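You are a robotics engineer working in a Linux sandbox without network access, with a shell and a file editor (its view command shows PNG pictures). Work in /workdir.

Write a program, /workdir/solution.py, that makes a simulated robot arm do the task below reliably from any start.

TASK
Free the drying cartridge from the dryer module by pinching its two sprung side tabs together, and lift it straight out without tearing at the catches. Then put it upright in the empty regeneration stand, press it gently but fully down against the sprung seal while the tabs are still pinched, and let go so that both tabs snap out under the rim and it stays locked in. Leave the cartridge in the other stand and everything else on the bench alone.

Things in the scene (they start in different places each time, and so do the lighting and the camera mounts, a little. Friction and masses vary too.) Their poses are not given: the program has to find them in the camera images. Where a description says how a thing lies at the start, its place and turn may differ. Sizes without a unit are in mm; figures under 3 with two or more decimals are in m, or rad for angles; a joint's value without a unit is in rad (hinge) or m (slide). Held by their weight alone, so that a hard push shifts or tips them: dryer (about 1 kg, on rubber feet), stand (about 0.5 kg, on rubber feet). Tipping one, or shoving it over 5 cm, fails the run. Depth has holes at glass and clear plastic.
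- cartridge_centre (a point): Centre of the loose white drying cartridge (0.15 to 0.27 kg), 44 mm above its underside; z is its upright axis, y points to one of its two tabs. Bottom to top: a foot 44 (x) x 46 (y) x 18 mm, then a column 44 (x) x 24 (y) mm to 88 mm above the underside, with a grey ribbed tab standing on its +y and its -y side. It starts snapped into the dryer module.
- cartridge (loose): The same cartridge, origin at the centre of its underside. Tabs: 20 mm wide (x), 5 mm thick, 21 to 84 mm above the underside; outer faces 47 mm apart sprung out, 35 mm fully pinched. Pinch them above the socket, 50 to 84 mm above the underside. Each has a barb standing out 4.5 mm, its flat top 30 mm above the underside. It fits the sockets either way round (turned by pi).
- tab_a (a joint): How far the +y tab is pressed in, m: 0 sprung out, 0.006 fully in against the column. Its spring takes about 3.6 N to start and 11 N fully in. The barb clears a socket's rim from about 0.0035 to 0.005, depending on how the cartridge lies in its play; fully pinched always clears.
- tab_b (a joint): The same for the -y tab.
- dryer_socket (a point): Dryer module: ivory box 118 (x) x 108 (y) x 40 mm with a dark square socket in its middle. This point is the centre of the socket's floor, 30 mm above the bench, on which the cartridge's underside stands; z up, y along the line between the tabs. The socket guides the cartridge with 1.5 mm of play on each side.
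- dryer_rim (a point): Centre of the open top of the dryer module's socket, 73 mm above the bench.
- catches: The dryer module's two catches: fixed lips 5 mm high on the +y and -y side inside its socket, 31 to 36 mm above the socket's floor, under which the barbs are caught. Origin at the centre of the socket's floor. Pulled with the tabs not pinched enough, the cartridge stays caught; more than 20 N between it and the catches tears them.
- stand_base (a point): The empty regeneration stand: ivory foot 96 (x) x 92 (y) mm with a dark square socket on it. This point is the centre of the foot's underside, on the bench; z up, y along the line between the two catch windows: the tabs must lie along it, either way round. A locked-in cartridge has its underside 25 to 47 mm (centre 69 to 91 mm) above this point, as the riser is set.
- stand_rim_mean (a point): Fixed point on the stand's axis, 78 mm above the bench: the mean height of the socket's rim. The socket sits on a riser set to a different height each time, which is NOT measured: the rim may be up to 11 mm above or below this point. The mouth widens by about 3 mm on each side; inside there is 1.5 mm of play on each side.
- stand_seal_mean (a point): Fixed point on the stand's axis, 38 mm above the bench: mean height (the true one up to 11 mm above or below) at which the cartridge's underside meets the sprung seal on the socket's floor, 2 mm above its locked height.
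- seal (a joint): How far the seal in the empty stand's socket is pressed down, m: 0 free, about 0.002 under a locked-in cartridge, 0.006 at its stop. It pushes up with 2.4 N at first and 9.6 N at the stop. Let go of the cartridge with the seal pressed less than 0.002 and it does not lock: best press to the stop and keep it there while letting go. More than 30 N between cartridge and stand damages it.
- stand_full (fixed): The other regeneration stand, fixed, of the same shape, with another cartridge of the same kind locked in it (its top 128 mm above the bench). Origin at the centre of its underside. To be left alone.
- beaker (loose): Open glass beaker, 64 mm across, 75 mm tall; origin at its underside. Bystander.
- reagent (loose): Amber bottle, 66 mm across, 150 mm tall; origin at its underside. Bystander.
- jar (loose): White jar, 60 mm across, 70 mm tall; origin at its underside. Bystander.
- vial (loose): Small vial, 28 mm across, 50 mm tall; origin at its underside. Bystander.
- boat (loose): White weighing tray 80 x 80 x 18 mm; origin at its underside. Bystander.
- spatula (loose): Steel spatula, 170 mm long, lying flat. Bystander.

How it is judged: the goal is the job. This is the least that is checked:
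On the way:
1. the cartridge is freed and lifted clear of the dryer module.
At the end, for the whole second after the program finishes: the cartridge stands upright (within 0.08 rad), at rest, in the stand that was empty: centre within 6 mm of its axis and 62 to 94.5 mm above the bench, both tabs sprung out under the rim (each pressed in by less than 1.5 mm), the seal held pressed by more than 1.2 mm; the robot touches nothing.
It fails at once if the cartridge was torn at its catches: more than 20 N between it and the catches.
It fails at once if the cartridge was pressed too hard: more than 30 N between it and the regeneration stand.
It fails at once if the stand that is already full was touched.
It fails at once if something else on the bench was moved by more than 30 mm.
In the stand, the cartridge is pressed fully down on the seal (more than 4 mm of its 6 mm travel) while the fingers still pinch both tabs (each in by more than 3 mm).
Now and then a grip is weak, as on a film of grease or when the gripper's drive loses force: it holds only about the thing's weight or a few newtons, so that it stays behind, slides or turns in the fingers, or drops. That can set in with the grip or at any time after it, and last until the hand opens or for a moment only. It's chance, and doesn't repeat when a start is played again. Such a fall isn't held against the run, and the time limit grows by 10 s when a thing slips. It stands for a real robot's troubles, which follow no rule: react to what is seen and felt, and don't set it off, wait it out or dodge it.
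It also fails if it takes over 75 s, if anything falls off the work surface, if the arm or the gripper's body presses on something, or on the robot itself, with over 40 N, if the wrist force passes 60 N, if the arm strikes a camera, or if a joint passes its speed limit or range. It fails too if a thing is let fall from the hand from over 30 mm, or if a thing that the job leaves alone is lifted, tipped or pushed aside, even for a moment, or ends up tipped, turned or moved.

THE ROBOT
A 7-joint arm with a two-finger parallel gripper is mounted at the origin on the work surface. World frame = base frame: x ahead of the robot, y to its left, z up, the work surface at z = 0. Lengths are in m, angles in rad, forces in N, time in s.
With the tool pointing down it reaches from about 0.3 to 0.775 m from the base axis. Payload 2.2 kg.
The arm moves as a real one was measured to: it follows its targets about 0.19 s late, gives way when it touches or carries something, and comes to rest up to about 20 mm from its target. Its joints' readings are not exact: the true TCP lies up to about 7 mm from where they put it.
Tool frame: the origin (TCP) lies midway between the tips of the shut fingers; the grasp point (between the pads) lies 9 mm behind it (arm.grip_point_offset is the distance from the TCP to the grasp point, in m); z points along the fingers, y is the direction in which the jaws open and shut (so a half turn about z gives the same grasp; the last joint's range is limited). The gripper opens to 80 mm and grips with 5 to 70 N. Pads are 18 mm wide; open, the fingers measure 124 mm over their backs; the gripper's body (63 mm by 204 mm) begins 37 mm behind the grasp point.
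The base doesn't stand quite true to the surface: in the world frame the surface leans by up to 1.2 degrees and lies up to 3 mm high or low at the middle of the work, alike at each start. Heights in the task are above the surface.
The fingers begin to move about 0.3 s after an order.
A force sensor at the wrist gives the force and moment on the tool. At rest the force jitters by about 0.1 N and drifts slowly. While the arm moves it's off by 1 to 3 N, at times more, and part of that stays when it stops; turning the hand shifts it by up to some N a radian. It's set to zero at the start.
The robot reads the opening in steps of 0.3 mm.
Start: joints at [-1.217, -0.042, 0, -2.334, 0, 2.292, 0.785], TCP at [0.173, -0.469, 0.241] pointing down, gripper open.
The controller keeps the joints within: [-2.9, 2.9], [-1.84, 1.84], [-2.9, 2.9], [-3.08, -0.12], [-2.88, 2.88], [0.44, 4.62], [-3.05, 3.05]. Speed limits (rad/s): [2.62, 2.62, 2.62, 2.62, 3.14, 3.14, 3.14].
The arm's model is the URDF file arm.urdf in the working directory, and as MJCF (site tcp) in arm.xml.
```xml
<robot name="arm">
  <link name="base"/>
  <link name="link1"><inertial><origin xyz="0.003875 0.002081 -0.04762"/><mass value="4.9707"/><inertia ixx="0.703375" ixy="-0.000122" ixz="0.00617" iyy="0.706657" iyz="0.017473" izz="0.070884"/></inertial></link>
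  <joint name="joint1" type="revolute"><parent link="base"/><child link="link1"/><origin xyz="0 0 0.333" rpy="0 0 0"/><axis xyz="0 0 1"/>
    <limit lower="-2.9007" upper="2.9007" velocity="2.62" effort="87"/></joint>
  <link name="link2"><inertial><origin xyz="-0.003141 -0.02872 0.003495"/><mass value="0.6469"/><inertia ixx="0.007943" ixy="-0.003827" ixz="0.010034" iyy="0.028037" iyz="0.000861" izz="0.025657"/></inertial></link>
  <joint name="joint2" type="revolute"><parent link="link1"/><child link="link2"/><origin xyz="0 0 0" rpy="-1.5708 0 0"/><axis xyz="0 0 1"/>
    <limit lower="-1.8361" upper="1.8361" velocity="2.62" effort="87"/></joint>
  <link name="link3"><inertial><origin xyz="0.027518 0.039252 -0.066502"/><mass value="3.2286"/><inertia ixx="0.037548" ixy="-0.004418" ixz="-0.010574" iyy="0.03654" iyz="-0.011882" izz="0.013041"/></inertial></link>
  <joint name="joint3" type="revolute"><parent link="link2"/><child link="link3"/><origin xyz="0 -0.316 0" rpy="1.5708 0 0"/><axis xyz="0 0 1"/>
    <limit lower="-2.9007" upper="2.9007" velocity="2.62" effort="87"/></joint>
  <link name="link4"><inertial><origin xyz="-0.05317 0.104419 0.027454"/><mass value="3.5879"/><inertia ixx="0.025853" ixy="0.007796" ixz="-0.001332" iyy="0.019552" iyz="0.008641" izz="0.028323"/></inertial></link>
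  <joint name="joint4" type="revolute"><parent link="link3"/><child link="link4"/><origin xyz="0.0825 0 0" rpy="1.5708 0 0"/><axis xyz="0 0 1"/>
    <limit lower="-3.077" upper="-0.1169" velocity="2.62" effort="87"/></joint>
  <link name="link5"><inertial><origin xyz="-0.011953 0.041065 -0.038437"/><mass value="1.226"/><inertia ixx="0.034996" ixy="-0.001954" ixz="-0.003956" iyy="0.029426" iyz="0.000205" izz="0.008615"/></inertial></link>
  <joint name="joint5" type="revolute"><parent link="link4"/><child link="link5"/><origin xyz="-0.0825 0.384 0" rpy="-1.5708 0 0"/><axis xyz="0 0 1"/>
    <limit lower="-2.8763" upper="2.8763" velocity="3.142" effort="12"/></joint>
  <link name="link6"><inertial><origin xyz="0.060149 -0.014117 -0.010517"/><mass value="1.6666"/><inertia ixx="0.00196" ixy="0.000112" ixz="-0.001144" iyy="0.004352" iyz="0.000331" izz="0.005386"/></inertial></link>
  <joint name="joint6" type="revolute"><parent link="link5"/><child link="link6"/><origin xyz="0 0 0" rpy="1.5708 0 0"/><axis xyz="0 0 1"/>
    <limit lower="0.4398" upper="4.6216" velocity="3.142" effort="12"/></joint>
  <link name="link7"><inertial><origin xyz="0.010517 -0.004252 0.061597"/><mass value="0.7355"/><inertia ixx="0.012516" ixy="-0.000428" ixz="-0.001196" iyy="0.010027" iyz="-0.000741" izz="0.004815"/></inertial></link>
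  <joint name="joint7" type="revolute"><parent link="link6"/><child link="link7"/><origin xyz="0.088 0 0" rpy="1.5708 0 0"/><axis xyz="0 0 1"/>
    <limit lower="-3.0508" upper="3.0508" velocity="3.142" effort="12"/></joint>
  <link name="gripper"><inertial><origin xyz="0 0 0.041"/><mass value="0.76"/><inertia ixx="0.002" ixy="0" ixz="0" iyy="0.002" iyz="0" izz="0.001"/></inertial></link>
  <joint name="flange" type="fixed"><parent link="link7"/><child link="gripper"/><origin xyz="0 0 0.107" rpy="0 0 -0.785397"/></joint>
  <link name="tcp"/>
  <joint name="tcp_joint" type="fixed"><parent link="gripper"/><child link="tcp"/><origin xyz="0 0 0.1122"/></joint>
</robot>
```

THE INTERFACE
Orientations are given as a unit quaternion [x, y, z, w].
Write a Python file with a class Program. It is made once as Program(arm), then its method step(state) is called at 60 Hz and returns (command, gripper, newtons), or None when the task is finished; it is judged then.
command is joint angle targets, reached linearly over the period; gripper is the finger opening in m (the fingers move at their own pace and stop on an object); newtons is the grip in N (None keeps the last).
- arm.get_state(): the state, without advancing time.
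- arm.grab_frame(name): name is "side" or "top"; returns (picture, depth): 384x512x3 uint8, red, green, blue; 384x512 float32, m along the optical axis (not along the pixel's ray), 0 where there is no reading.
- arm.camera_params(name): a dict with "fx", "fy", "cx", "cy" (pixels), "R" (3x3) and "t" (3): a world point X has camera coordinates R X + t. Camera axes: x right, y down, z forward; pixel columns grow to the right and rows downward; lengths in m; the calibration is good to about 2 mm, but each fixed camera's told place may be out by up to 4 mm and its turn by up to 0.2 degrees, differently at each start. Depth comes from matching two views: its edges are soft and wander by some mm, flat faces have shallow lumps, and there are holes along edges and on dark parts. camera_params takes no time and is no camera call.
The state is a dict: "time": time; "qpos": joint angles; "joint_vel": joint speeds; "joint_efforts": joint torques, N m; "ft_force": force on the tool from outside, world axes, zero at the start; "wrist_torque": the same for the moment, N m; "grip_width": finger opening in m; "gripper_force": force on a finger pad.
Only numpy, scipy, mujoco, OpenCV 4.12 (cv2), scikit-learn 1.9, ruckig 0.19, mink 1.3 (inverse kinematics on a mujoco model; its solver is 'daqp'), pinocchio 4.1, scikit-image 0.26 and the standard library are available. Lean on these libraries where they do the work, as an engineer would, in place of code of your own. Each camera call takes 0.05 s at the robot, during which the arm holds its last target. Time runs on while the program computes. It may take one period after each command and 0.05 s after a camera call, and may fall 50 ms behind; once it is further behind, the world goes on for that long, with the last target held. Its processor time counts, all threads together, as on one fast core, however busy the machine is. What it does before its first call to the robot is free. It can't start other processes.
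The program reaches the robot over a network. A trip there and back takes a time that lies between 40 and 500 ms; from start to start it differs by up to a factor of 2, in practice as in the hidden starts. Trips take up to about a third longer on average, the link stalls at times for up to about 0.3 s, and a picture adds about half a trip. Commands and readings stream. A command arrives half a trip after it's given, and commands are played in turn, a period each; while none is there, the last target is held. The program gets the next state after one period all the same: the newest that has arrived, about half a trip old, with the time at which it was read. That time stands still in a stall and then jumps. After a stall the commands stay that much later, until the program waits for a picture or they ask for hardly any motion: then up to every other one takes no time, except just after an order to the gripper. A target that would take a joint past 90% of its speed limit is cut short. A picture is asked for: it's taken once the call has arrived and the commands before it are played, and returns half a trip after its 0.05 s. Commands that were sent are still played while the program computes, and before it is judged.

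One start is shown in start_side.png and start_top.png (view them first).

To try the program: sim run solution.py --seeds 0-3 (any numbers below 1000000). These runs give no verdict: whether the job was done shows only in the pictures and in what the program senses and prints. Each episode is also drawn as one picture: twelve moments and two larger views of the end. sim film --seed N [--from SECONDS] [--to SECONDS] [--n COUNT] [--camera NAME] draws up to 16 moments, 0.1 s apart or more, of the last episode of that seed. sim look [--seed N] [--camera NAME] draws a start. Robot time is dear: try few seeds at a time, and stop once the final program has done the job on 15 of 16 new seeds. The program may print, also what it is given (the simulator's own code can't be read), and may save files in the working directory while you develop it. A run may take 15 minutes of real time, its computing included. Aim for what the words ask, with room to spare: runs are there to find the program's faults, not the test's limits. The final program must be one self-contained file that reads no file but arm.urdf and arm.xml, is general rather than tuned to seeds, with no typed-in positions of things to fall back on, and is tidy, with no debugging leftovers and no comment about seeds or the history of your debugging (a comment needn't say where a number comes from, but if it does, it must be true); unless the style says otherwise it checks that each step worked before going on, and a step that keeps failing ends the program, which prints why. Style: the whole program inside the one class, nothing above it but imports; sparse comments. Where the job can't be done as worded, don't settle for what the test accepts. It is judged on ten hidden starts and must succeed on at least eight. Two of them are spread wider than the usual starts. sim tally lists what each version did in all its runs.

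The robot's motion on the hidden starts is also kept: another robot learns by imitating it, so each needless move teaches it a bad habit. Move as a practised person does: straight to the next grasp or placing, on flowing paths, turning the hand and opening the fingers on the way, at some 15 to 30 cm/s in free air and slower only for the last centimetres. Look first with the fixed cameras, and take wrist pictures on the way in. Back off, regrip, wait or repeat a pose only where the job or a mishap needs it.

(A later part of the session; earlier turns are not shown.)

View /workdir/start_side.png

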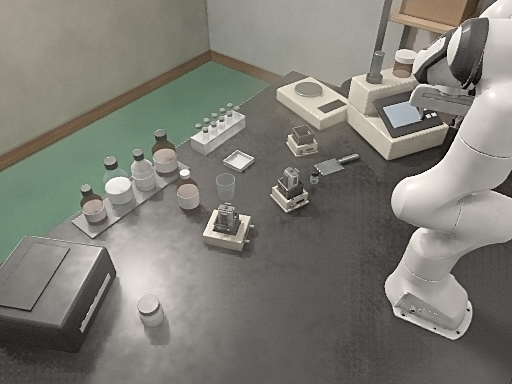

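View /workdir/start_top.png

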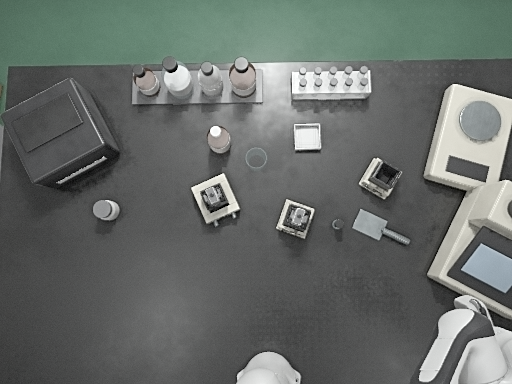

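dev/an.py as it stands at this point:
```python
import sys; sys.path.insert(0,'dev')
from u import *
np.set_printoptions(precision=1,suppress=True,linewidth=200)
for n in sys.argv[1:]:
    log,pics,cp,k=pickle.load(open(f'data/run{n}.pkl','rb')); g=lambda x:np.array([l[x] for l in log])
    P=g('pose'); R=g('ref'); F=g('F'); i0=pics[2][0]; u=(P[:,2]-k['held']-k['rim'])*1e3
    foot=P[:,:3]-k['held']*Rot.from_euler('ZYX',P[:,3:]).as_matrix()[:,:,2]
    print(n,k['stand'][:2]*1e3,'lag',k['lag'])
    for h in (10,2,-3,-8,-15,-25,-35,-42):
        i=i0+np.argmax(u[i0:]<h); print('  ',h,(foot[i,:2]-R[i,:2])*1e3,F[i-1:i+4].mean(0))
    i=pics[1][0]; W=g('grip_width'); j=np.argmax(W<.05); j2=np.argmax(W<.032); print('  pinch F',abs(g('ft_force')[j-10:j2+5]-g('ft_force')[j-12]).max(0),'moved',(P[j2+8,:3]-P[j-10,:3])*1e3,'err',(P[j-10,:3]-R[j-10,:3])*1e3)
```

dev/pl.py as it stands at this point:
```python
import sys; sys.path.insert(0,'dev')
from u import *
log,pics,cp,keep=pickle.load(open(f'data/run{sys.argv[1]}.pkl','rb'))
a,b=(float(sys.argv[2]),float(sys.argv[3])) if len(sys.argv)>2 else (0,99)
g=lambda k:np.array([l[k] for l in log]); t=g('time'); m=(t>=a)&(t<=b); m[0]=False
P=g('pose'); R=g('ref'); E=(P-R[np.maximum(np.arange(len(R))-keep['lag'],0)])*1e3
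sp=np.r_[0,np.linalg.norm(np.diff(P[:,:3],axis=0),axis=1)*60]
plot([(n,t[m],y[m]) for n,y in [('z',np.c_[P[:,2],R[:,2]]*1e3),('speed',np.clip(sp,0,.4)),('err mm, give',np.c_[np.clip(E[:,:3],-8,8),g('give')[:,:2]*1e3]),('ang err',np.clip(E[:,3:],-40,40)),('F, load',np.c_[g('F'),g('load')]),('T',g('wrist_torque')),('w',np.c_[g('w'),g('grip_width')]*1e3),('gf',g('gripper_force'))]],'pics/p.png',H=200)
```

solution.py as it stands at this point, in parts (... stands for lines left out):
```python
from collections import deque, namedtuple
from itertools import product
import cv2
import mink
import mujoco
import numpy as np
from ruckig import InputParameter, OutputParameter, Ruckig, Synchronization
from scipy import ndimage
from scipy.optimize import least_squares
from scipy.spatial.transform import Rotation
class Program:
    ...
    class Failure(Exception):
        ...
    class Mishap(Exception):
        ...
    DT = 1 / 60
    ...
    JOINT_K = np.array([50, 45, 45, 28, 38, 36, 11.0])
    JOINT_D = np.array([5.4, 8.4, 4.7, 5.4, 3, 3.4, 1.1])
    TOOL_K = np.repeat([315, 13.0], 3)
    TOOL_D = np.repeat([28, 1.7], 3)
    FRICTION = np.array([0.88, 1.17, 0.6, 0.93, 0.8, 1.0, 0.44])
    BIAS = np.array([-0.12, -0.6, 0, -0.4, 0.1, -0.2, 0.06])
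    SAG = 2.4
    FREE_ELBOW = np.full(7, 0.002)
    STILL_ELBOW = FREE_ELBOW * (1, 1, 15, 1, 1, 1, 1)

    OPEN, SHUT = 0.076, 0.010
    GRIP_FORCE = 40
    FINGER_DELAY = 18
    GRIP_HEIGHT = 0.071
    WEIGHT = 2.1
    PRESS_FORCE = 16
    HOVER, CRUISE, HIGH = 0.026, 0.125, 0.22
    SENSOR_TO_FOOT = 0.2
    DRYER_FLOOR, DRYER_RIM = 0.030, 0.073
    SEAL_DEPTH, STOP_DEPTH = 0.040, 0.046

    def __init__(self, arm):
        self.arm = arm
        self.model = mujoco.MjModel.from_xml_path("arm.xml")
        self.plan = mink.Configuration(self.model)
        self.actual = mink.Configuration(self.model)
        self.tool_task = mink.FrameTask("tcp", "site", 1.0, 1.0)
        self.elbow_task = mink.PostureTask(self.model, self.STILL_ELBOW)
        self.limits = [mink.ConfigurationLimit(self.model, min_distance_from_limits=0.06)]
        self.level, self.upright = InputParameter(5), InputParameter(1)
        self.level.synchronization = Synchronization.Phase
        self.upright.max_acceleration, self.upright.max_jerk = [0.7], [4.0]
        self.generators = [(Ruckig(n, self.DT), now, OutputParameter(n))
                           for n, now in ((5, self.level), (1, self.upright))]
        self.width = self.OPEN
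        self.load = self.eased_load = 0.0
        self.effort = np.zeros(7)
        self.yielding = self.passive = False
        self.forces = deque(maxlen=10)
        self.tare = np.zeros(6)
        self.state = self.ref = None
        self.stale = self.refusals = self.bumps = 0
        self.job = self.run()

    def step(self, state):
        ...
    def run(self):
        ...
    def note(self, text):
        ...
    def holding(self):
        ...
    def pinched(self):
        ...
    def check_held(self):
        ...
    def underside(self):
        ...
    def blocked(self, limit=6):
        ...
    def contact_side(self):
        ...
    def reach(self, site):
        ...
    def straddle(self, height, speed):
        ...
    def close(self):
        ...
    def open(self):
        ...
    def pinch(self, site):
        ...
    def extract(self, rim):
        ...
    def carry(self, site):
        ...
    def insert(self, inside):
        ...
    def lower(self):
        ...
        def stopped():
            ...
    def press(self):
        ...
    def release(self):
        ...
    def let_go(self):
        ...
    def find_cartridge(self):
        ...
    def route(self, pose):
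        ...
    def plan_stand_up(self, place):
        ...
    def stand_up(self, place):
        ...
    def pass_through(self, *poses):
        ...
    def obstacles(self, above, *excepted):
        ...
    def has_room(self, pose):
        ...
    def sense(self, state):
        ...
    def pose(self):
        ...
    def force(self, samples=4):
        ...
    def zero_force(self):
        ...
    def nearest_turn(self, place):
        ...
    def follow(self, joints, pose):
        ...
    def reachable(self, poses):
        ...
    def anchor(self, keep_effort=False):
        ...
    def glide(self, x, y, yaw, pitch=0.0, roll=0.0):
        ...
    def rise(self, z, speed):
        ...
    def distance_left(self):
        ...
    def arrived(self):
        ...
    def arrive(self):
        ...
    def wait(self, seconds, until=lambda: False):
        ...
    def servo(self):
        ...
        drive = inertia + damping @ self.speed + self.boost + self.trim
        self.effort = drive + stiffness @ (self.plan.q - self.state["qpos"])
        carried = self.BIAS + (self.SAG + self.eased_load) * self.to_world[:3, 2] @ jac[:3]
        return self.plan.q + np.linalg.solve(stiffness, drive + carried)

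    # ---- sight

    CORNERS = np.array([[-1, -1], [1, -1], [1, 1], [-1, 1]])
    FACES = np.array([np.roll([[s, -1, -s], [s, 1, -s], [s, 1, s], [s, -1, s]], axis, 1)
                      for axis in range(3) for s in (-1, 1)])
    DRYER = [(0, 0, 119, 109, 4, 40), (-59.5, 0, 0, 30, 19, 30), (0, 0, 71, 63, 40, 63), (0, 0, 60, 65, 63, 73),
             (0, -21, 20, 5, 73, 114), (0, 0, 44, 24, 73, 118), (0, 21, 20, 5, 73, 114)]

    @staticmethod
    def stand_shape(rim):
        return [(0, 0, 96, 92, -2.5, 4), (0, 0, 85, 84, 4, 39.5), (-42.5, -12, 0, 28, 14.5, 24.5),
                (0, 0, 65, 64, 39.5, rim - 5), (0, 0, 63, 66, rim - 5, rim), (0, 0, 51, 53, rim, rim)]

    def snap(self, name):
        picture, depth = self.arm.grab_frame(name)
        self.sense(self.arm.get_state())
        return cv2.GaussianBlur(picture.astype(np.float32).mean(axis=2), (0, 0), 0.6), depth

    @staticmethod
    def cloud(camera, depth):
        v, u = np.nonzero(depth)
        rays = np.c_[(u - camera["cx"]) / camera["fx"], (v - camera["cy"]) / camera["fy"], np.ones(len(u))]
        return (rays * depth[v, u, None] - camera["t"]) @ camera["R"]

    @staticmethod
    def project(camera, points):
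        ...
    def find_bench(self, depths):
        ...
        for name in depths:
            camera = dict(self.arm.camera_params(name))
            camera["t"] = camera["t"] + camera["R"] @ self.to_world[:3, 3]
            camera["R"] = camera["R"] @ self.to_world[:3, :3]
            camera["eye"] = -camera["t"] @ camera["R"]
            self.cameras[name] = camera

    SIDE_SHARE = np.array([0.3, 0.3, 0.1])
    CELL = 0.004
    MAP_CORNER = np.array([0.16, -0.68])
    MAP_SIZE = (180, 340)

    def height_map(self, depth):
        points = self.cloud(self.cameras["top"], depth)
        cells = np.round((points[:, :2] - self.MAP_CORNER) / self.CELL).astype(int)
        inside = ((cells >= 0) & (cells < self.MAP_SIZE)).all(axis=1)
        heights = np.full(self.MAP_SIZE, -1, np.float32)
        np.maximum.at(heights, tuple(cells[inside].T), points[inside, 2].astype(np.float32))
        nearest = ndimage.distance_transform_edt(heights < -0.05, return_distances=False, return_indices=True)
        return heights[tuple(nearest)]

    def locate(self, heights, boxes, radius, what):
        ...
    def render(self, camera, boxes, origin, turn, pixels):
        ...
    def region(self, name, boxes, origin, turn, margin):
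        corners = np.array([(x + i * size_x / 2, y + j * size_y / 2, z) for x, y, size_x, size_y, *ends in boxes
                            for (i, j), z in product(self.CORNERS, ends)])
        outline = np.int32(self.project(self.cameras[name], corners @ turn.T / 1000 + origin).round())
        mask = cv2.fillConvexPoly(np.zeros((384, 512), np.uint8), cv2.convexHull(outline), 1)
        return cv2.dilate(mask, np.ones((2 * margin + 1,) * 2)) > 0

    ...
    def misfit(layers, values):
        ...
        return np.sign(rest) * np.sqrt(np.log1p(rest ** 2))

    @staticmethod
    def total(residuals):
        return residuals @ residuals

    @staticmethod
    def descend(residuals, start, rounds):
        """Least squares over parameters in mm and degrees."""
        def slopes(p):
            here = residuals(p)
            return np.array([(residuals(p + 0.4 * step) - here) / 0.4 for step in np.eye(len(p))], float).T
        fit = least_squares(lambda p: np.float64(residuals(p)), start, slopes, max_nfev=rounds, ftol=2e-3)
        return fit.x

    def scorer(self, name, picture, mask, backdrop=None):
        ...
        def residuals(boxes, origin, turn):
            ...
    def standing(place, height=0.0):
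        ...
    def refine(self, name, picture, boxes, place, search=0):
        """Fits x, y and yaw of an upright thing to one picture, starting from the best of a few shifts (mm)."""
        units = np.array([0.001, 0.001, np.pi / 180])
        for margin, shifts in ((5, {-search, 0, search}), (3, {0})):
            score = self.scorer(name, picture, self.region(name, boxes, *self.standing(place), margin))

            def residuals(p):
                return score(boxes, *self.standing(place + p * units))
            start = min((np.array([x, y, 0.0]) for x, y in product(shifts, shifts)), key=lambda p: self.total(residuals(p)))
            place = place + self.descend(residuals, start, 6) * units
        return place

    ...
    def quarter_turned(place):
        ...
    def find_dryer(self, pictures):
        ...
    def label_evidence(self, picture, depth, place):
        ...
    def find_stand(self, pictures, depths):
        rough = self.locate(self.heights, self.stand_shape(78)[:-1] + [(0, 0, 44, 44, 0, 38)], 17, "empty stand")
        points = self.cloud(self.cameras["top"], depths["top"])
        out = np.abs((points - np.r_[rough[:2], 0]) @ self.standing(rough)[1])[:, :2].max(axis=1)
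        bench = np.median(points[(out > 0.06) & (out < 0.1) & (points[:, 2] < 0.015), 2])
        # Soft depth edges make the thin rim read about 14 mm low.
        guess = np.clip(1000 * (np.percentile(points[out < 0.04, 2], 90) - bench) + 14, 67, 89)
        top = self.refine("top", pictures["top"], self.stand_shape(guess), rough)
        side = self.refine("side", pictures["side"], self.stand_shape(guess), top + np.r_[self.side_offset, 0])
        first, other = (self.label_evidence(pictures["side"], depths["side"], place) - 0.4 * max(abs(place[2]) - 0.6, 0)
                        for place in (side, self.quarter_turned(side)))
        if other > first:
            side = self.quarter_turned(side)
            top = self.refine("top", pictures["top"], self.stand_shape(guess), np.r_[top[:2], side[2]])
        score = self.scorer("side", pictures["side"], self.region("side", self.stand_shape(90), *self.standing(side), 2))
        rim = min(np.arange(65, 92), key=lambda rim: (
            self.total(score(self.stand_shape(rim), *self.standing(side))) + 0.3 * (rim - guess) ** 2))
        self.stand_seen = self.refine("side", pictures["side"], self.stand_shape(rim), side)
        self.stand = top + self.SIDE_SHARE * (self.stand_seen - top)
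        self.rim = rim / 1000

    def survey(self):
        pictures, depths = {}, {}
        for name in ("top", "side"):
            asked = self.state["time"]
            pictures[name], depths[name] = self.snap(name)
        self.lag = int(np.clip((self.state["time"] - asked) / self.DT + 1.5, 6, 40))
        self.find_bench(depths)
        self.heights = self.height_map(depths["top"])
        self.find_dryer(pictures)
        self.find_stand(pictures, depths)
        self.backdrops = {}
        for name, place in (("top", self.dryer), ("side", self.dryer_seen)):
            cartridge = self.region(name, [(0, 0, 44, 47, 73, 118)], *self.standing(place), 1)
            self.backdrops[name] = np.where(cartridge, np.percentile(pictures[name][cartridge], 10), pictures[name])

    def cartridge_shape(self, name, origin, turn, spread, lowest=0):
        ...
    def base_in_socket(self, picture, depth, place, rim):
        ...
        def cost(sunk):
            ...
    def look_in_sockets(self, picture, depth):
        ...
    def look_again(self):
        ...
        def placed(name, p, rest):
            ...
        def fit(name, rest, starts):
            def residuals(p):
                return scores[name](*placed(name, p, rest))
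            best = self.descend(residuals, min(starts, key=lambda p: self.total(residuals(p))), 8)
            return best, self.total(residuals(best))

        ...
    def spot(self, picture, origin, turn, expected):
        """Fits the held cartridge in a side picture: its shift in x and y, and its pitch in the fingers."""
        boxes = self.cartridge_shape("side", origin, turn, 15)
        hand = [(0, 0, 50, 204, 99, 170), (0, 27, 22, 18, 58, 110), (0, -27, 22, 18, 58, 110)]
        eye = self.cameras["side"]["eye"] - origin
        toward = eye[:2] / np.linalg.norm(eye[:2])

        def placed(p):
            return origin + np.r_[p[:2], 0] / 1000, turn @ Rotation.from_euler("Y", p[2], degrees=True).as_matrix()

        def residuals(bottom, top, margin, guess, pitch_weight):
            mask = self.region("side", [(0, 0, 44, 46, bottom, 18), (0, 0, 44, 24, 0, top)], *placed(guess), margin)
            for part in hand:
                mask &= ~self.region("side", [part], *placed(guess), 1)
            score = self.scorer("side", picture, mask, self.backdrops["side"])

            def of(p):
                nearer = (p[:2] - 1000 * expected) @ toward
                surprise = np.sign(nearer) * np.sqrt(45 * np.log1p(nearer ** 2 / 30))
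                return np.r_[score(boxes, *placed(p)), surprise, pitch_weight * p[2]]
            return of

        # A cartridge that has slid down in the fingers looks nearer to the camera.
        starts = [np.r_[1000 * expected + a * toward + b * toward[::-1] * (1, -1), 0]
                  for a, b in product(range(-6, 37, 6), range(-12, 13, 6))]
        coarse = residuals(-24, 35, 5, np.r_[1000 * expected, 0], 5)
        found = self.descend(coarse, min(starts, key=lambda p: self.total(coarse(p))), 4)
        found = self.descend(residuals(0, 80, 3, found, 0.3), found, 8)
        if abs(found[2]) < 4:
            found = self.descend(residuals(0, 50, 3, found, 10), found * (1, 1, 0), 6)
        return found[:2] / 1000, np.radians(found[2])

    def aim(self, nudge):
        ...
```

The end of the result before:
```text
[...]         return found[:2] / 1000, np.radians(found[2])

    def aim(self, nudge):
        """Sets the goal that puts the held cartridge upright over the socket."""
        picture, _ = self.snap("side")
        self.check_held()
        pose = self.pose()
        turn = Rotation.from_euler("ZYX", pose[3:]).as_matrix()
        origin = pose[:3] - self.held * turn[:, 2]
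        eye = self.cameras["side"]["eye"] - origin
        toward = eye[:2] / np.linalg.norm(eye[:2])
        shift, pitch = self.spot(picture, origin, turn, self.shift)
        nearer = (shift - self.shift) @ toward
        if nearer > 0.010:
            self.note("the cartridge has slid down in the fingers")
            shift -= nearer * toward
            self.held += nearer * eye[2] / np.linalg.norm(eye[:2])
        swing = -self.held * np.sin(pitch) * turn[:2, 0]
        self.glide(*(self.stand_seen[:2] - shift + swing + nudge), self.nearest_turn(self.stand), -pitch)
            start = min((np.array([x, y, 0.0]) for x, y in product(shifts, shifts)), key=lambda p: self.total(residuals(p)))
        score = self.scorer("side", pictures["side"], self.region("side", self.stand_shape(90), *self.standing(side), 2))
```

```bash
cd /workdir; python - <<'E'
s=open('solution.py').read()
s=s.replace("if abs(found[2]) < 4:","if abs(found[2]) < 5.5:")
s=s.replace('''        pictures, depths = {}, {}
        for name in ("top", "side"):
            asked = self.state["time"]
            pictures[name], depths[name] = self.snap(name)
        self.lag = int(np.clip((self.state["time"] - asked) / self.DT + 1.5, 6, 40))
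''','''        pictures, depths, times = {}, {}, [self.state["time"]]
        for name in ("top", "side"):
            pictures[name], depths[name] = self.snap(name)
            times.append(self.state["time"])
        self.lag = int(np.clip(np.diff(times).min() / self.DT + 2.5, 6, 40))
''')
s=s.replace('''            start = min((np.array([x, y, 0.0]) for x, y in product(shifts, shifts)), key=lambda p: self.total(residuals(p)))
            place = place + self.descend(residuals, start, 6) * units
''','''            starts = [np.array([x, y, 0.0]) for x, y in product(shifts, shifts)]
            place = place + self.descend(residuals, starts, 6) * units
''')
s=s.replace('''    def descend(residuals, start, rounds):
        """Least squares over parameters in mm and degrees."""''','''    def descend(residuals, starts, rounds):
        """Least squares over parameters in mm and degrees, from the best of the starts."""''')
s=s.replace("        fit = least_squares(lambda p: np.float64(residuals(p)), start, slopes, max_nfev=rounds, ftol=2e-3)\n        return fit.x","        start = min(starts, key=lambda p: np.linalg.norm(residuals(p)))\n        return least_squares(lambda p: np.float64(residuals(p)), start, slopes, max_nfev=rounds, ftol=2e-3).x")
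s=s.replace("self.descend(residuals, min(starts, key=lambda p: self.total(residuals(p))), 8)","self.descend(residuals, starts, 8)")
s=s.replace('''        coarse = residuals(-24, 35, 5, np.r_[1000 * expected, 0], 5)
        found = self.descend(coarse, min(starts, key=lambda p: self.total(coarse(p))), 4)
''','''        found = self.descend(residuals(-24, 35, 5, np.r_[1000 * expected, 0], 5), starts, 4)
''').replace("0.3), found, 8)","0.3), [found], 8)").replace("found * (1, 1, 0), 6)","[found * (1, 1, 0)], 6)")
s=s.replace('''        score = self.scorer("side", pictures["side"], self.region("side", self.stand_shape(90), *self.standing(side), 2))
''','''        mask = self.region("side", self.stand_shape(90), *self.standing(side), 2)
        score = self.scorer("side", pictures["side"], mask)
''')
s=s.replace("    CORNERS = np.array([[-1, -1], [1, -1], [1, 1], [-1, 1]])\n","").replace("for (i, j), z in product(self.CORNERS, ends)","for i, j, z in product((-1, 1), (-1, 1), ends)")
blk=s[s.index("    FACES = np.array"):s.index("    @staticmethod\n    def stand_shape")]; s=s.replace(blk,"")
blk2=s[s.index("    SIDE_SHARE = "):s.index("    def height_map")]; s=s.replace(blk2,"")
s=s.replace("    def __init__(self, arm):",blk2.rstrip()+"\n"+blk+"    def __init__(self, arm):")
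s=s.replace("    FREE_ELBOW = np","\n    FREE_ELBOW = np")
open('solution.py','w').write(s)
E
wc -l solution.py; awk 'length>120' solution.py; sed -n 345,680p solution.py; sim run dev/rec.py --seeds 60-63 | grep -v -e printed -e drawn; python dev/an.py 40 41 42 43; python dev/pl.py 40
```

View /workdir/pics/p.png

```text
934 solution.py
        yield from self.open()
        self.rise(self.HIGH, 0.15)
        yield from self.arrive()

    def find_cartridge(self):
        """Looks in both sockets, then on the bench, and stands the cartridge up if it lies there."""
        if site := self.look_in_sockets(*self.snap("side")):
            return site
        yield from self.pass_through(self.home)
        yield from self.arrive()
        site, lying = self.look_again()
        self.elbow_task.set_cost(self.FREE_ELBOW)
        for _ in range(2):
            if not site:
                site, lying = yield from self.stand_up(lying)
        self.elbow_task.set_cost(self.STILL_ELBOW)
        if not site:
            raise self.Failure("there is no room to stand the cartridge up")
        return site

    def route(self, pose):
        """Level hand high above a pose, then leaning, then down."""
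        return [np.r_[pose[:2], self.HIGH, pose[3], 0, 0], np.r_[pose[:2], self.HIGH, pose[3:]], pose]

    def plan_stand_up(self, place):
        """A grip on the lying cartridge with the hand leaning one way, and a set-down with it leaning the other.

        Where the hand can't lean, the cartridge is only moved into the open, still lying.
        """
        things = self.obstacles(0.015)
        ring = [0.38 * np.array([np.cos(bearing), np.sin(bearing)]) for bearing in np.arange(-0.6, 1.1, 0.1)]
        spots = sorted((spot for spot in ring if np.linalg.norm(things[:, :2] - spot, axis=1).min() > 0.1),
                       key=lambda spot: np.linalg.norm(spot - place[:2]))
        for lean, half_turns in product((0.5, 0.78, 0), (0, 1, -1, 2)):
            side = (-1) ** half_turns
            grip = np.r_[place[:2] + 0.02 * self.standing(place)[1][:2, 0], 0.025,
                         place[2] + np.pi * half_turns, side * lean, 0]
            height, twist, pitch = (0.064, 1.5 + 1.1 * side, side * (lean - np.pi / 2)) if lean else (0.025, 1.5, 0)
            drops = (np.r_[spot, height, np.arctan2(spot[1], spot[0]) + twist, pitch, 0] for spot in spots)
            drop = next(filter(self.has_room, drops), None)
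            if drop is not None and self.has_room(grip) and self.reachable(
                    self.route(grip) + self.route(grip)[1::-1] + self.route(drop)):
                return grip, drop
        raise self.Failure("the fallen cartridge is out of reach or too close to other things")

    def stand_up(self, place):
        """Returns the cartridge's new site, or else where it now lies."""
        grip, drop = self.plan_stand_up(place)
        yield from self.pass_through(*self.route(grip)[:2], grip + (0, 0, 0.04, 0, 0, 0))
        yield from self.straddle(grip[2], 0.06)
        yield from self.close()
        across_tabs = self.pinched()
        self.load, self.yielding = self.WEIGHT, False
        yield from self.pass_through(*self.route(grip)[1::-1], *self.route(drop)[:2], drop + (0, 0, 0.03, 0, 0, 0))
        yield from self.arrive()
        self.check_held()
        self.zero_force()
        self.rise(drop[2] - 0.02, 0.035)
        yield from self.wait(2.5, lambda: self.blocked(4))
        yield from self.let_go()
        yield from self.pass_through(self.route(drop)[0])
        if drop[4] == 0:
            heading = place[2] + drop[3] - grip[3]
            return None, np.r_[drop[:2] - 0.02 * np.array([np.cos(heading), np.sin(heading)]), heading]
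        yield from self.arrive()
        place = np.r_[drop[:2], drop[3] + (0 if across_tabs else np.pi / 2)]
        shape = self.cartridge_shape("side", *self.standing(place), 21)
        seen = self.refine("side", self.snap("side")[0], shape, place + np.r_[self.shift, 0], 7)
        place[:2] = (place[:2] + seen[:2] - self.shift) / 2
        return self.Site(place, seen, 0.0, 0.085, False), None

    def pass_through(self, *poses):
        for pose in poses:
            self.glide(*np.delete(pose, 2))
            self.rise(pose[2], 0.15)
            yield from self.wait(10, lambda: (np.abs(self.goal - self.ref) < (0.02, 0.02, 0.02, 0.1, 0.1, 0.1)).all())

    def obstacles(self, above, *excepted):
        """Cells of the height map (x, y, top) higher than a level, apart from those around some places."""
        cells = np.argwhere(self.heights > above)
        things = np.c_[cells * self.CELL + self.MAP_CORNER, self.heights[tuple(cells.T)]]
        for place in excepted:
            things = things[np.linalg.norm(things[:, :2] - place[:2], axis=1) > 0.065]
        return things

    def has_room(self, pose):
        """Whether the open fingers, the gripper's body and the wrist are clear of the things on the bench."""
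        things = self.obstacles(0.015)
        columns = np.concatenate([things * (1, 1, share) for share in (0.3, 0.6, 1.0)])
        x, y, z = ((columns - pose[:3]) @ Rotation.from_euler("ZYX", pose[3:]).as_matrix()).T
        fingers = (np.abs(x) < 0.01) & (np.abs(y) < 0.052) & (z > -0.008) & (z < 0.04)
        body = (np.abs(x) < 0.028) & (np.abs(y) < 0.1) & (z > 0.038) & (z < 0.11)
        wrist = (np.hypot(x, y) < 0.07) & (z > 0.1) & (z < 0.3)
        return np.sum(fingers | body | wrist) < 6

    # ---- motion

    def sense(self, state):
        self.state = state
        self.forces.append(np.r_[state["ft_force"], state["wrist_torque"]])
        self.actual.update(state["qpos"])

    def pose(self):
        """Measured pose of the grasp point."""
        tool = self.to_bench @ self.actual.get_transform_frame_to_world("tcp", "site").as_matrix()
        point = tool[:3, 3] - self.arm.grip_point_offset * tool[:3, 2]
        angles = Rotation.from_matrix(tool[:3, :3] * (1, -1, -1)).as_euler("ZYX")
        if self.ref is not None:
            angles[0] = np.unwrap([self.ref[3], angles[0]])[1]
        return np.r_[point, angles]

    def force(self, samples=4):
        return np.mean(list(self.forces)[-samples:], axis=0) - self.tare

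    def zero_force(self):
        self.tare = np.mean(self.forces, axis=0)

    def nearest_turn(self, place):
        """Of the yaws that suit a place, the one nearest the hand's that the last joint allows."""
        yaws = place[2] + np.pi * np.arange(-3, 4)
        yaws = yaws[np.abs(np.arctan2(place[1], place[0]) + np.pi / 4 - yaws) < 2.6]
        return yaws[np.argmin(np.abs(yaws - self.ref[3]))]

    def follow(self, joints, pose):
        """Moves a joint configuration one step toward a pose; returns the joint speeds and the error left."""
        tool = np.eye(4)
        tool[:3, :3] = Rotation.from_euler("ZYX", pose[3:]).as_matrix() * (1, -1, -1)
        tool[:3, 3] = pose[:3] + self.arm.grip_point_offset * tool[:3, 2]
        # A path that cuts close to the base is bowed smoothly out to 0.3 m.
        radius = np.linalg.norm(pose[:2])
        inner = np.clip(radius, 0.26, 0.34)
        tool[:2, 3] += pose[:2] / radius * (max(inner - radius, 0) + (0.34 - inner) ** 2 / 0.16)
        self.tool_task.set_target(mink.SE3.from_matrix(self.to_world @ tool))
        posture = joints.q
        posture[2] -= np.clip(0.05 * posture[2], -0.008, 0.008)
        self.elbow_task.set_target(posture)
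        velocity = mink.solve_ik(joints, [self.tool_task, self.elbow_task], self.DT, "daqp", limits=self.limits)
        joints.integrate_inplace(velocity, self.DT)
        return velocity, np.linalg.norm(self.tool_task.compute_error(joints))

    def reachable(self, poses):
        joints = mink.Configuration(self.model, self.plan.q)
        for start, end in zip([self.ref] + poses, poses):
            for pose in np.linspace(start, end, 2 + int(np.abs((end - start) * (4, 4, 4, 1, 1, 1)).max() / 0.04)):
                velocity, error = self.follow(joints, pose)
                if error > 0.004 or np.abs(velocity).max() * self.DT > 0.1:
                    return False
        return True

    def anchor(self, keep_effort=False):
        """Restarts the reference at rest where the hand is now."""
        self.ref, self.goal = self.pose(), self.pose()
        for now, position in ((self.level, np.delete(self.ref, 2)), (self.upright, self.ref[[2]])):
            now.current_position = position
            now.current_velocity = now.current_acceleration = np.zeros(len(position))
        self.glide(*np.delete(self.ref, 2))
        self.rise(self.ref[2], 0.1)
        self.plan.update(self.state["qpos"])
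        self.trail = deque([self.plan.q] * 60, maxlen=60)
        self.trim = self.effort * keep_effort
        self.boost, self.speed, self.give = np.zeros(7), np.zeros(7), np.zeros(2)

    def glide(self, x, y, yaw, pitch=0.0, roll=0.0):
        self.goal[[0, 1, 3, 4, 5]] = self.level.target_position = x, y, yaw, pitch, roll
        way = np.abs(self.goal[:2] - self.ref[:2]) + 1e-3
        share = np.maximum(way / np.linalg.norm(way), 0.3)
        self.level.max_velocity = [*(0.28 * share), 1.2, 0.8, 0.8]
        self.level.max_acceleration = [*(0.55 * share), 2.5, 2.0, 2.0]
        self.level.max_jerk = [*(2.0 * share), 10, 8, 8]

    def rise(self, z, speed):
        self.goal[2] = z
        self.upright.target_position, self.upright.max_velocity = [z], [speed]

    def distance_left(self):
        return np.linalg.norm(self.goal[:2] - self.ref[:2])

    def arrived(self):
        return np.abs(self.goal - self.ref).max() < 1e-5

    def arrive(self):
        yield from self.wait(10, self.arrived)

    def wait(self, seconds, until=lambda: False):
        for _ in range(round(seconds / self.DT)):
            if until():
                return True
            yield
        return until()

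    def servo(self):
        """Advances the reference and returns joint targets that make up for the arm's lag, load and friction."""
        for generator, now, after in self.generators:
            generator.update(now, after)
            after.pass_to_input(now)
        self.ref = np.insert(self.level.current_position, 2, self.upright.current_position)
        if not self.yielding:
            self.give *= 0.9
        elif not self.stale:
            push = self.force()[:2]
            self.give += 0.006 * self.DT * np.clip(push - np.clip(push, -0.9, 0.9), -3, 3)
            self.give = np.clip(self.give, -0.008, 0.008)
        velocity, miss = self.follow(self.plan, self.ref + np.r_[self.give, 0, 0, 0, 0])
        if miss > 0.01:
            raise self.Failure("the next pose is out of the arm's reach")
        self.trail.append(self.plan.q)
        acceleration = np.clip(0.5 * (velocity - self.speed) / self.DT, -3, 3)
        self.speed += 0.5 * (velocity - self.speed)

        jac, inertia = np.zeros((6, 7)), np.zeros(7)
        mujoco.mj_forward(self.model, self.plan.data)
        mujoco.mj_jacSite(self.model, self.plan.data, jac[:3], jac[3:], 0)
        mujoco.mj_mulM(self.model, self.plan.data, inertia, acceleration)
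        stiffness = np.diag(self.JOINT_K) + jac.T * self.TOOL_K @ jac
        damping = np.diag(self.JOINT_D) + jac.T * self.TOOL_D @ jac

        # The readings come late, so they are compared with the nearest of the references due about now.
        errors = np.array(self.trail)[-self.lag - 12:-self.lag + 2] - self.state["qpos"]
        error = errors[np.argmin(np.linalg.norm(errors @ jac[:3].T, axis=1))]
        ease = 0.12
        if self.passive:
            self.boost *= 1 - ease
            self.trim *= 1 - ease
        elif not self.stale:
            self.boost += 0.25 * (0.9 * self.FRICTION * np.tanh((self.speed + 3 * error) / 0.008) - self.boost)
            calm = np.exp(-np.linalg.norm(jac[:3] @ self.speed) / 0.1)
            self.trim += 1.5 * calm * self.DT * stiffness @ np.clip(error, -0.01, 0.01)
            self.trim = np.clip(self.trim, -self.FRICTION, self.FRICTION)
        self.eased_load += (0.25 if self.load >= 0 else ease) * (self.load - self.eased_load)
        drive = inertia + damping @ self.speed + self.boost + self.trim
        self.effort = drive + stiffness @ (self.plan.q - self.state["qpos"])
        carried = self.BIAS + (self.SAG + self.eased_load) * self.to_world[:3, 2] @ jac[:3]
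        return self.plan.q + np.linalg.solve(stiffness, drive + carried)

    # ---- sight

    @staticmethod
    def stand_shape(rim):
        return [(0, 0, 96, 92, -2.5, 4), (0, 0, 85, 84, 4, 39.5), (-42.5, -12, 0, 28, 14.5, 24.5),
                (0, 0, 65, 64, 39.5, rim - 5), (0, 0, 63, 66, rim - 5, rim), (0, 0, 51, 53, rim, rim)]

    def snap(self, name):
        picture, depth = self.arm.grab_frame(name)
        self.sense(self.arm.get_state())
        return cv2.GaussianBlur(picture.astype(np.float32).mean(axis=2), (0, 0), 0.6), depth

    @staticmethod
    def cloud(camera, depth):
        v, u = np.nonzero(depth)
        rays = np.c_[(u - camera["cx"]) / camera["fx"], (v - camera["cy"]) / camera["fy"], np.ones(len(u))]
        return (rays * depth[v, u, None] - camera["t"]) @ camera["R"]

    @staticmethod
    def project(camera, points):
        local = points @ camera["R"].T + camera["t"]
        return local[..., :2] / local[..., 2:] * (camera["fx"], camera["fy"]) + (camera["cx"], camera["cy"])

    def find_bench(self, depths):
        planes = []
        for name, depth in depths.items():
            points = self.cloud(self.arm.camera_params(name), depth)[::7]
            points = points[(np.abs(points - (0.475, 0, 0)) < (0.275, 0.45, 0.03)).all(axis=1)]
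            terms = np.c_[points[:, :2], np.ones(len(points))]
            keep = np.ones(len(points), bool)
            for limit in (0.015, 0.01, 0.008, 0.008):
                plane = np.linalg.lstsq(terms[keep], points[keep, 2])[0]
                keep = np.abs(terms @ plane - points[:, 2]) < limit
            planes.append(plane)
        slope_x, slope_y, height = np.mean(planes, axis=0)
        self.to_world = np.eye(4)
        self.to_world[:3, :3] = Rotation.from_rotvec([slope_y, -slope_x, 0]).as_matrix()
        self.to_world[2, 3] = height
        self.to_bench = np.linalg.inv(self.to_world)
        self.cameras = {}
        for name in depths:
            camera = dict(self.arm.camera_params(name))
            camera["t"] = camera["t"] + camera["R"] @ self.to_world[:3, 3]
            camera["R"] = camera["R"] @ self.to_world[:3, :3]
            camera["eye"] = -camera["t"] @ camera["R"]
            self.cameras[name] = camera

    def height_map(self, depth):
        points = self.cloud(self.cameras["top"], depth)
        cells = np.round((points[:, :2] - self.MAP_CORNER) / self.CELL).astype(int)
        inside = ((cells >= 0) & (cells < self.MAP_SIZE)).all(axis=1)
        heights = np.full(self.MAP_SIZE, -1, np.float32)
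        np.maximum.at(heights, tuple(cells[inside].T), points[inside, 2].astype(np.float32))
        nearest = ndimage.distance_transform_edt(heights < -0.05, return_distances=False, return_indices=True)
        return heights[tuple(nearest)]

    def locate(self, heights, boxes, radius, what):
        """Best match of a shape in the height map: x, y, and yaw up to a quarter turn."""
        u, v = np.mgrid[-radius:radius + 1, -radius:radius + 1] * self.CELL * 1000
        disc = (np.hypot(u, v) <= radius * self.CELL * 1000).astype(np.float32)
        matches = []
        for yaw in np.radians(np.arange(-45, 45, 7.5)):
            along, across = u * np.cos(yaw) + v * np.sin(yaw), v * np.cos(yaw) - u * np.sin(yaw)
            template = np.zeros(u.shape, np.float32)
            for x, y, size_x, size_y, _, top in boxes:
                template[(np.abs(along - x) < size_x / 2 + 2) & (np.abs(across - y) < size_y / 2 + 2)] = top / 1000
            misfit = cv2.matchTemplate(heights, cv2.GaussianBlur(template, (0, 0), 1.3), cv2.TM_SQDIFF, mask=disc)
            best, _, (column, row), _ = cv2.minMaxLoc(misfit)
            matches.append((best, *(self.MAP_CORNER + (np.array([row, column]) + radius) * self.CELL), yaw))
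        best, *place = min(matches)
        if best / disc.sum() > 0.019 ** 2:
            raise self.Failure(f"the {what} is not in sight")
        return np.array(place)

    def render(self, camera, boxes, origin, turn, pixels):
        """How much of each pixel the background and each visible face cover."""
        eye = 1000 * turn.T @ (camera["eye"] - origin)
        layers = np.ones((1, len(pixels)), np.float32)
        for x, y, size_x, size_y, bottom, top in boxes:
            centre, half = np.array([x, y, (bottom + top) / 2]), np.array([size_x, size_y, top - bottom]) / 2
            seen = (np.outer(eye - centre, (-1, 1)) > half[:, None]) & (half[[1, 2, 0]] * half[[2, 0, 1]] > 0)[:, None]
            quads = self.project(camera, (centre + self.FACES[seen.ravel()] * half) @ turn.T / 1000 + origin)
            edges = quads[:, [1, 2, 3, 0]] - quads
            normals = edges[..., ::-1] * (1.6, -1.6) / np.linalg.norm(edges, axis=-1, keepdims=True)
            sides = np.tanh(np.float32(normals) @ pixels.T - np.float32(normals * quads).sum(axis=-1, keepdims=True))
            cover = np.maximum(sides[:, :2] + sides[:, 2:], 0).prod(axis=1) / 4
            layers = np.vstack([layers * np.maximum(1 - cover.sum(axis=0), 0), cover])
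        return layers

    def region(self, name, boxes, origin, turn, margin):
        corners = np.array([(x + i * size_x / 2, y + j * size_y / 2, z) for x, y, size_x, size_y, *ends in boxes
                            for i, j, z in product((-1, 1), (-1, 1), ends)])
        outline = np.int32(self.project(self.cameras[name], corners @ turn.T / 1000 + origin).round())
        mask = cv2.fillConvexPoly(np.zeros((384, 512), np.uint8), cv2.convexHull(outline), 1)
        return cv2.dilate(mask, np.ones((2 * margin + 1,) * 2)) > 0

    @staticmethod
    def misfit(layers, values):
        """Robust residuals of a picture against a rendering, each face given its best brightness."""
        weights = np.ones_like(values)
        for _ in range(3):
            weighted = layers * weights
seed 60: ran (14.6 s, 0.52 s of it while the program computed)
  peaks (forces smoothed over 0.04 s; joint_speed as a share of its limit): {'wrist_N': 16.21, 'joint_speed': 0.31}
    pressed -48.1 rim 72.0 [ 3.4  0.1 14.2] -22 dryer [0.61 0.16 0.59] stand [ 0.44 -0.01 -0.57] lag 10
    13.2 s: the cartridge is locked in the stand
    log 41
seed 61: ran (15.34 s, 0.6 s of it while the program computed)
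  peaks (forces smoothed over 0.04 s; joint_speed as a share of its limit): {'wrist_N': 13.32, 'joint_speed': 0.34}
    pressed -47.8 rim 85.0 [ 0.   1.1 13.8] -17.4 dryer [0.57 0.36 0.25] stand [ 0.53 -0.02  0.13] lag 8
    14.0 s: the cartridge is locked in the stand
    log 43
seed 62: ran (14.02 s, 0.47 s of it while the program computed)
  peaks (forces smoothed over 0.04 s; joint_speed as a share of its limit): {'wrist_N': 14.5, 'joint_speed': 0.33}
    pressed -48.5 rim 77.0 [-0.1  1.1 14.2] -19.5 dryer [ 0.6   0.14 -0.25] stand [ 0.45  0.02 -0.57] lag 10
    12.7 s: the cartridge is locked in the stand
    log 40
seed 63: ran (14.71 s, 0.45 s of it while the program computed)
  peaks (forces smoothed over 0.04 s; joint_speed as a share of its limit): {'wrist_N': 14.78, 'joint_speed': 0.26}
    pressed -47.4 rim 69.0 [-1.8  1.2 14.9] -14.0 dryer [0.61 0.17 0.  ] stand [ 0.55 -0.32 -0.01] lag 8
    13.3 s: the cartridge is locked in the stand
    log 42
4 run
40 [453.8  21.2] lag 10
   10 [0.5 0.4] [ 0.  -0.2 -0.4]
   2 [0.7 0.5] [-0.2 -0.  -0.4]
   -3 [0.6 0.5] [-0.4 -0.1 -0.4]
   -8 [0.4 0.6] [ 0.  -0.4 -0.6]
   -15 [0.2 0.6] [-0.3  0.1 -0.3]
   -25 [0.3 0.7] [-0.1  0.1  0.3]
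   -35 [0.6 0.7] [-0.2  0.1 -0. ]
   -42 [0.6 0.8] [-0.7  0.1  1.4]
  pinch F [1.8 1.5 6.5] moved [0.6 0.8 1.1] err [ 0.3 -1.3 -0.6]
41 [436.   -7.1] lag 10
   10 [0.5 1.1] [-0.8 -0.6 -0.2]
   2 [0.8 1. ] [-0.2 -0.3 -0.1]
   -3 [0.7 0.9] [-0.1 -0.4  0.2]
   -8 [0.5 0.7] [-0.2 -0.4  0.5]
   -15 [1.1 0.7] [0.  0.1 0.2]
   -25 [0.6 0.8] [ 0.1 -0.2  0.1]
   -35 [1.5 0.7] [0.1 0.3 0.4]
   -42 [1.4 0.8] [-0.6  0.2  3.1]
  pinch F [2.3 2.5 5.7] moved [0.9 0.5 1.5] err [ 0.4 -1.3 -0.5]
42 [ 546.4 -324.6] lag 8
   10 [-0.4  1. ] [-0.4  0.  -0.3]
   2 [0.2 0.8] [-0.4 -0.1 -0.1]
   -3 [0.6 0.8] [-0.4  0.3  0.3]
   -8 [0.9 0.6] [-0.2 -0.6  0.7]
   -15 [1.  0.3] [-0.1 -0.8  0.6]
   -25 [0.7 0.6] [-0.1 -0.4 -0.2]
   -35 [0.7 0.3] [-0.4 -0.1  0.3]
   -42 [0.5 0.3] [-0.4  0.6  2.8]
  pinch F [2.2 2.7 6. ] moved [0.9 2.2 1.7] err [ 0.1 -1.3 -0.7]
43 [525.8 -19. ] lag 8
   10 [-0.2  0.8] [ 0.   0.  -0.4]
   2 [-0.1  0.9] [-0.2  0.  -0.4]
   -3 [-0.1  0.9] [ 0.  -0.3  0. ]
   -8 [0.3 0.6] [ 0.  -0.8  0.8]
   -15 [0.3 0.2] [-0.  -0.3 -0.3]
   -25 [-0.   0.3] [ 0.  -0.2 -0. ]
   -35 [0.5 0.4] [-0.3 -0.5 -0.1]
   -42 [0.8 0.5] [-0.4  0.   2.6]
  pinch F [0.6 1.6 4.1] moved [0.6 1.3 1.4] err [ 0.1 -0.9 -0.8]
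```

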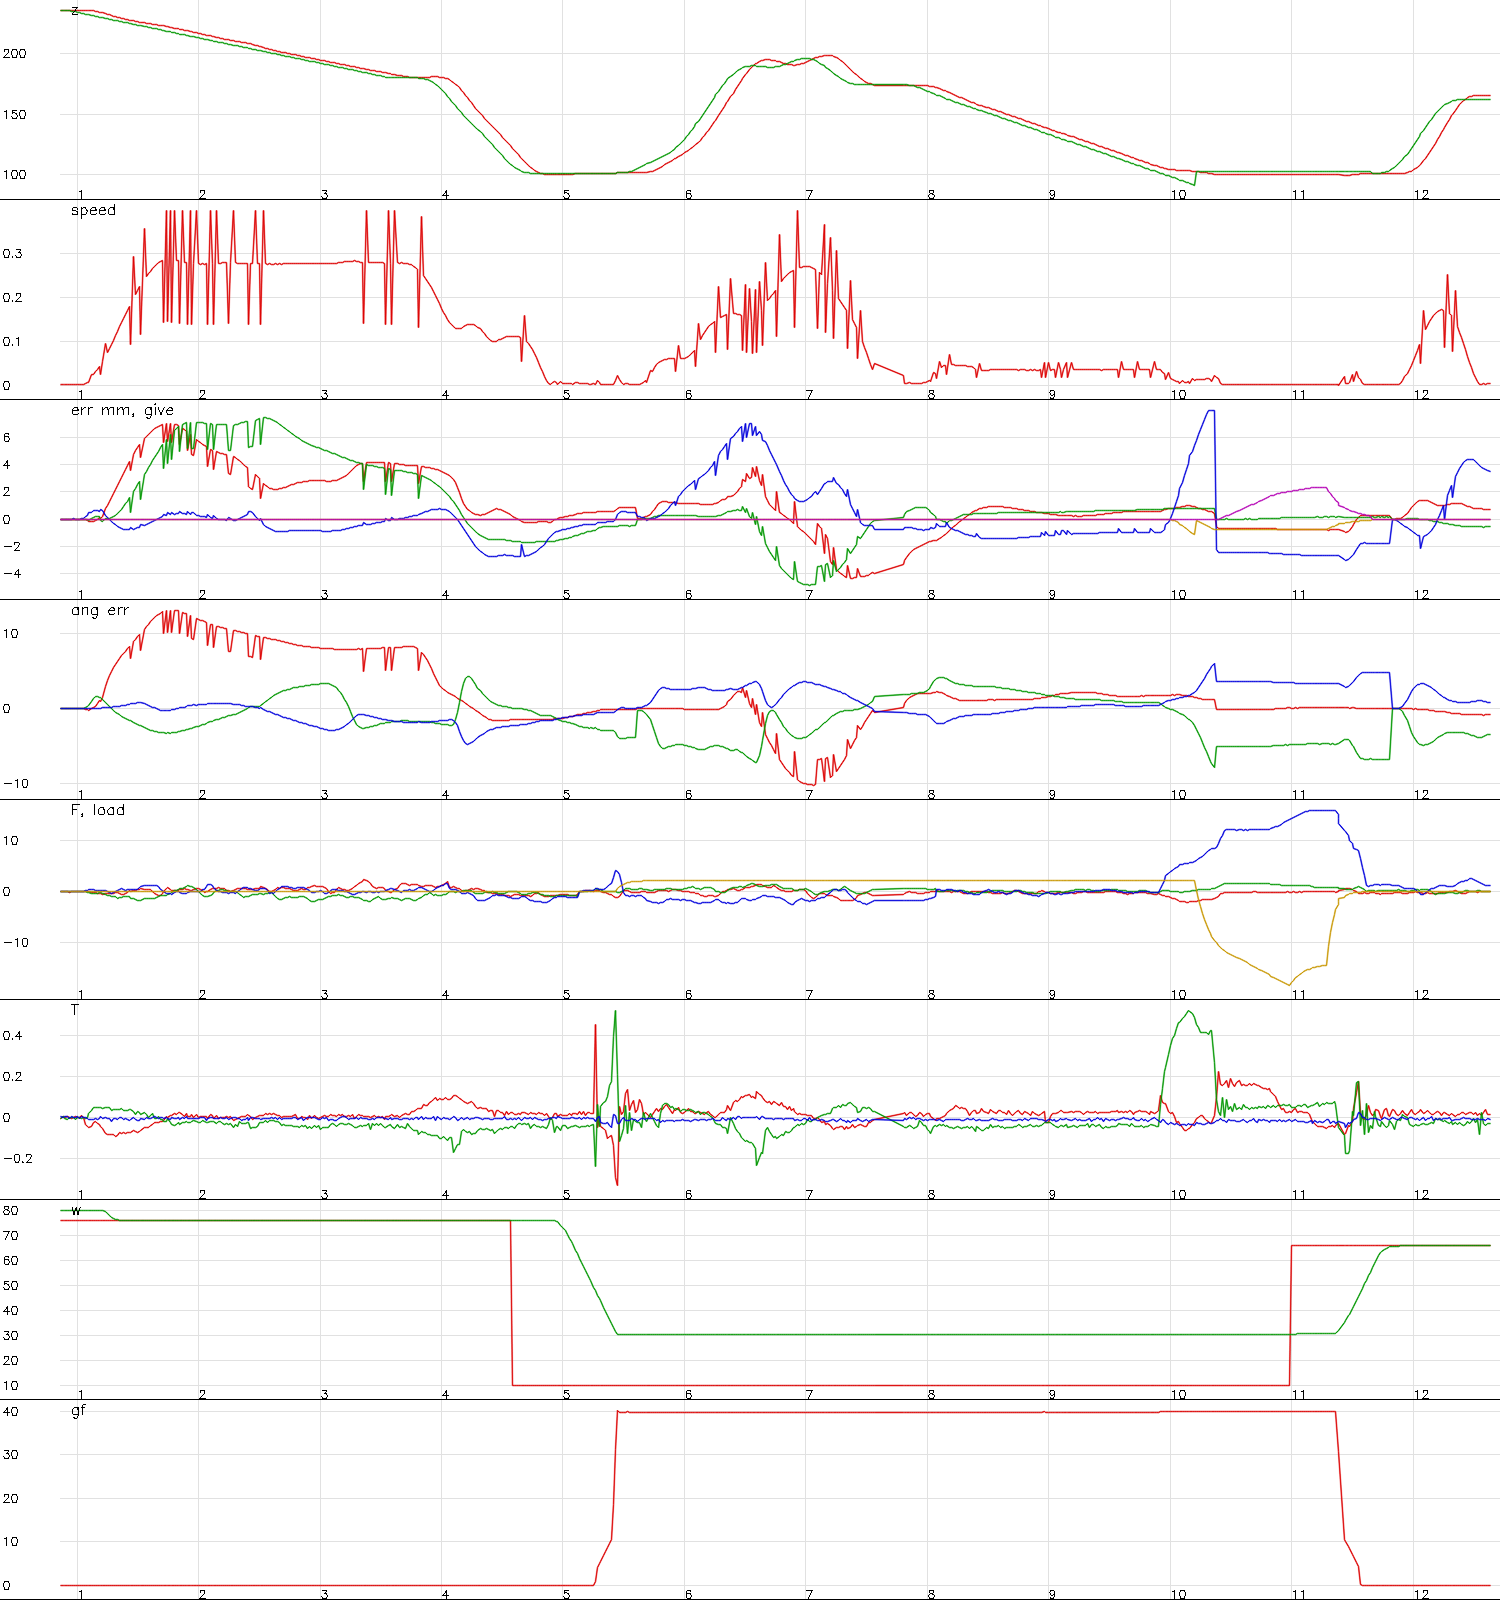

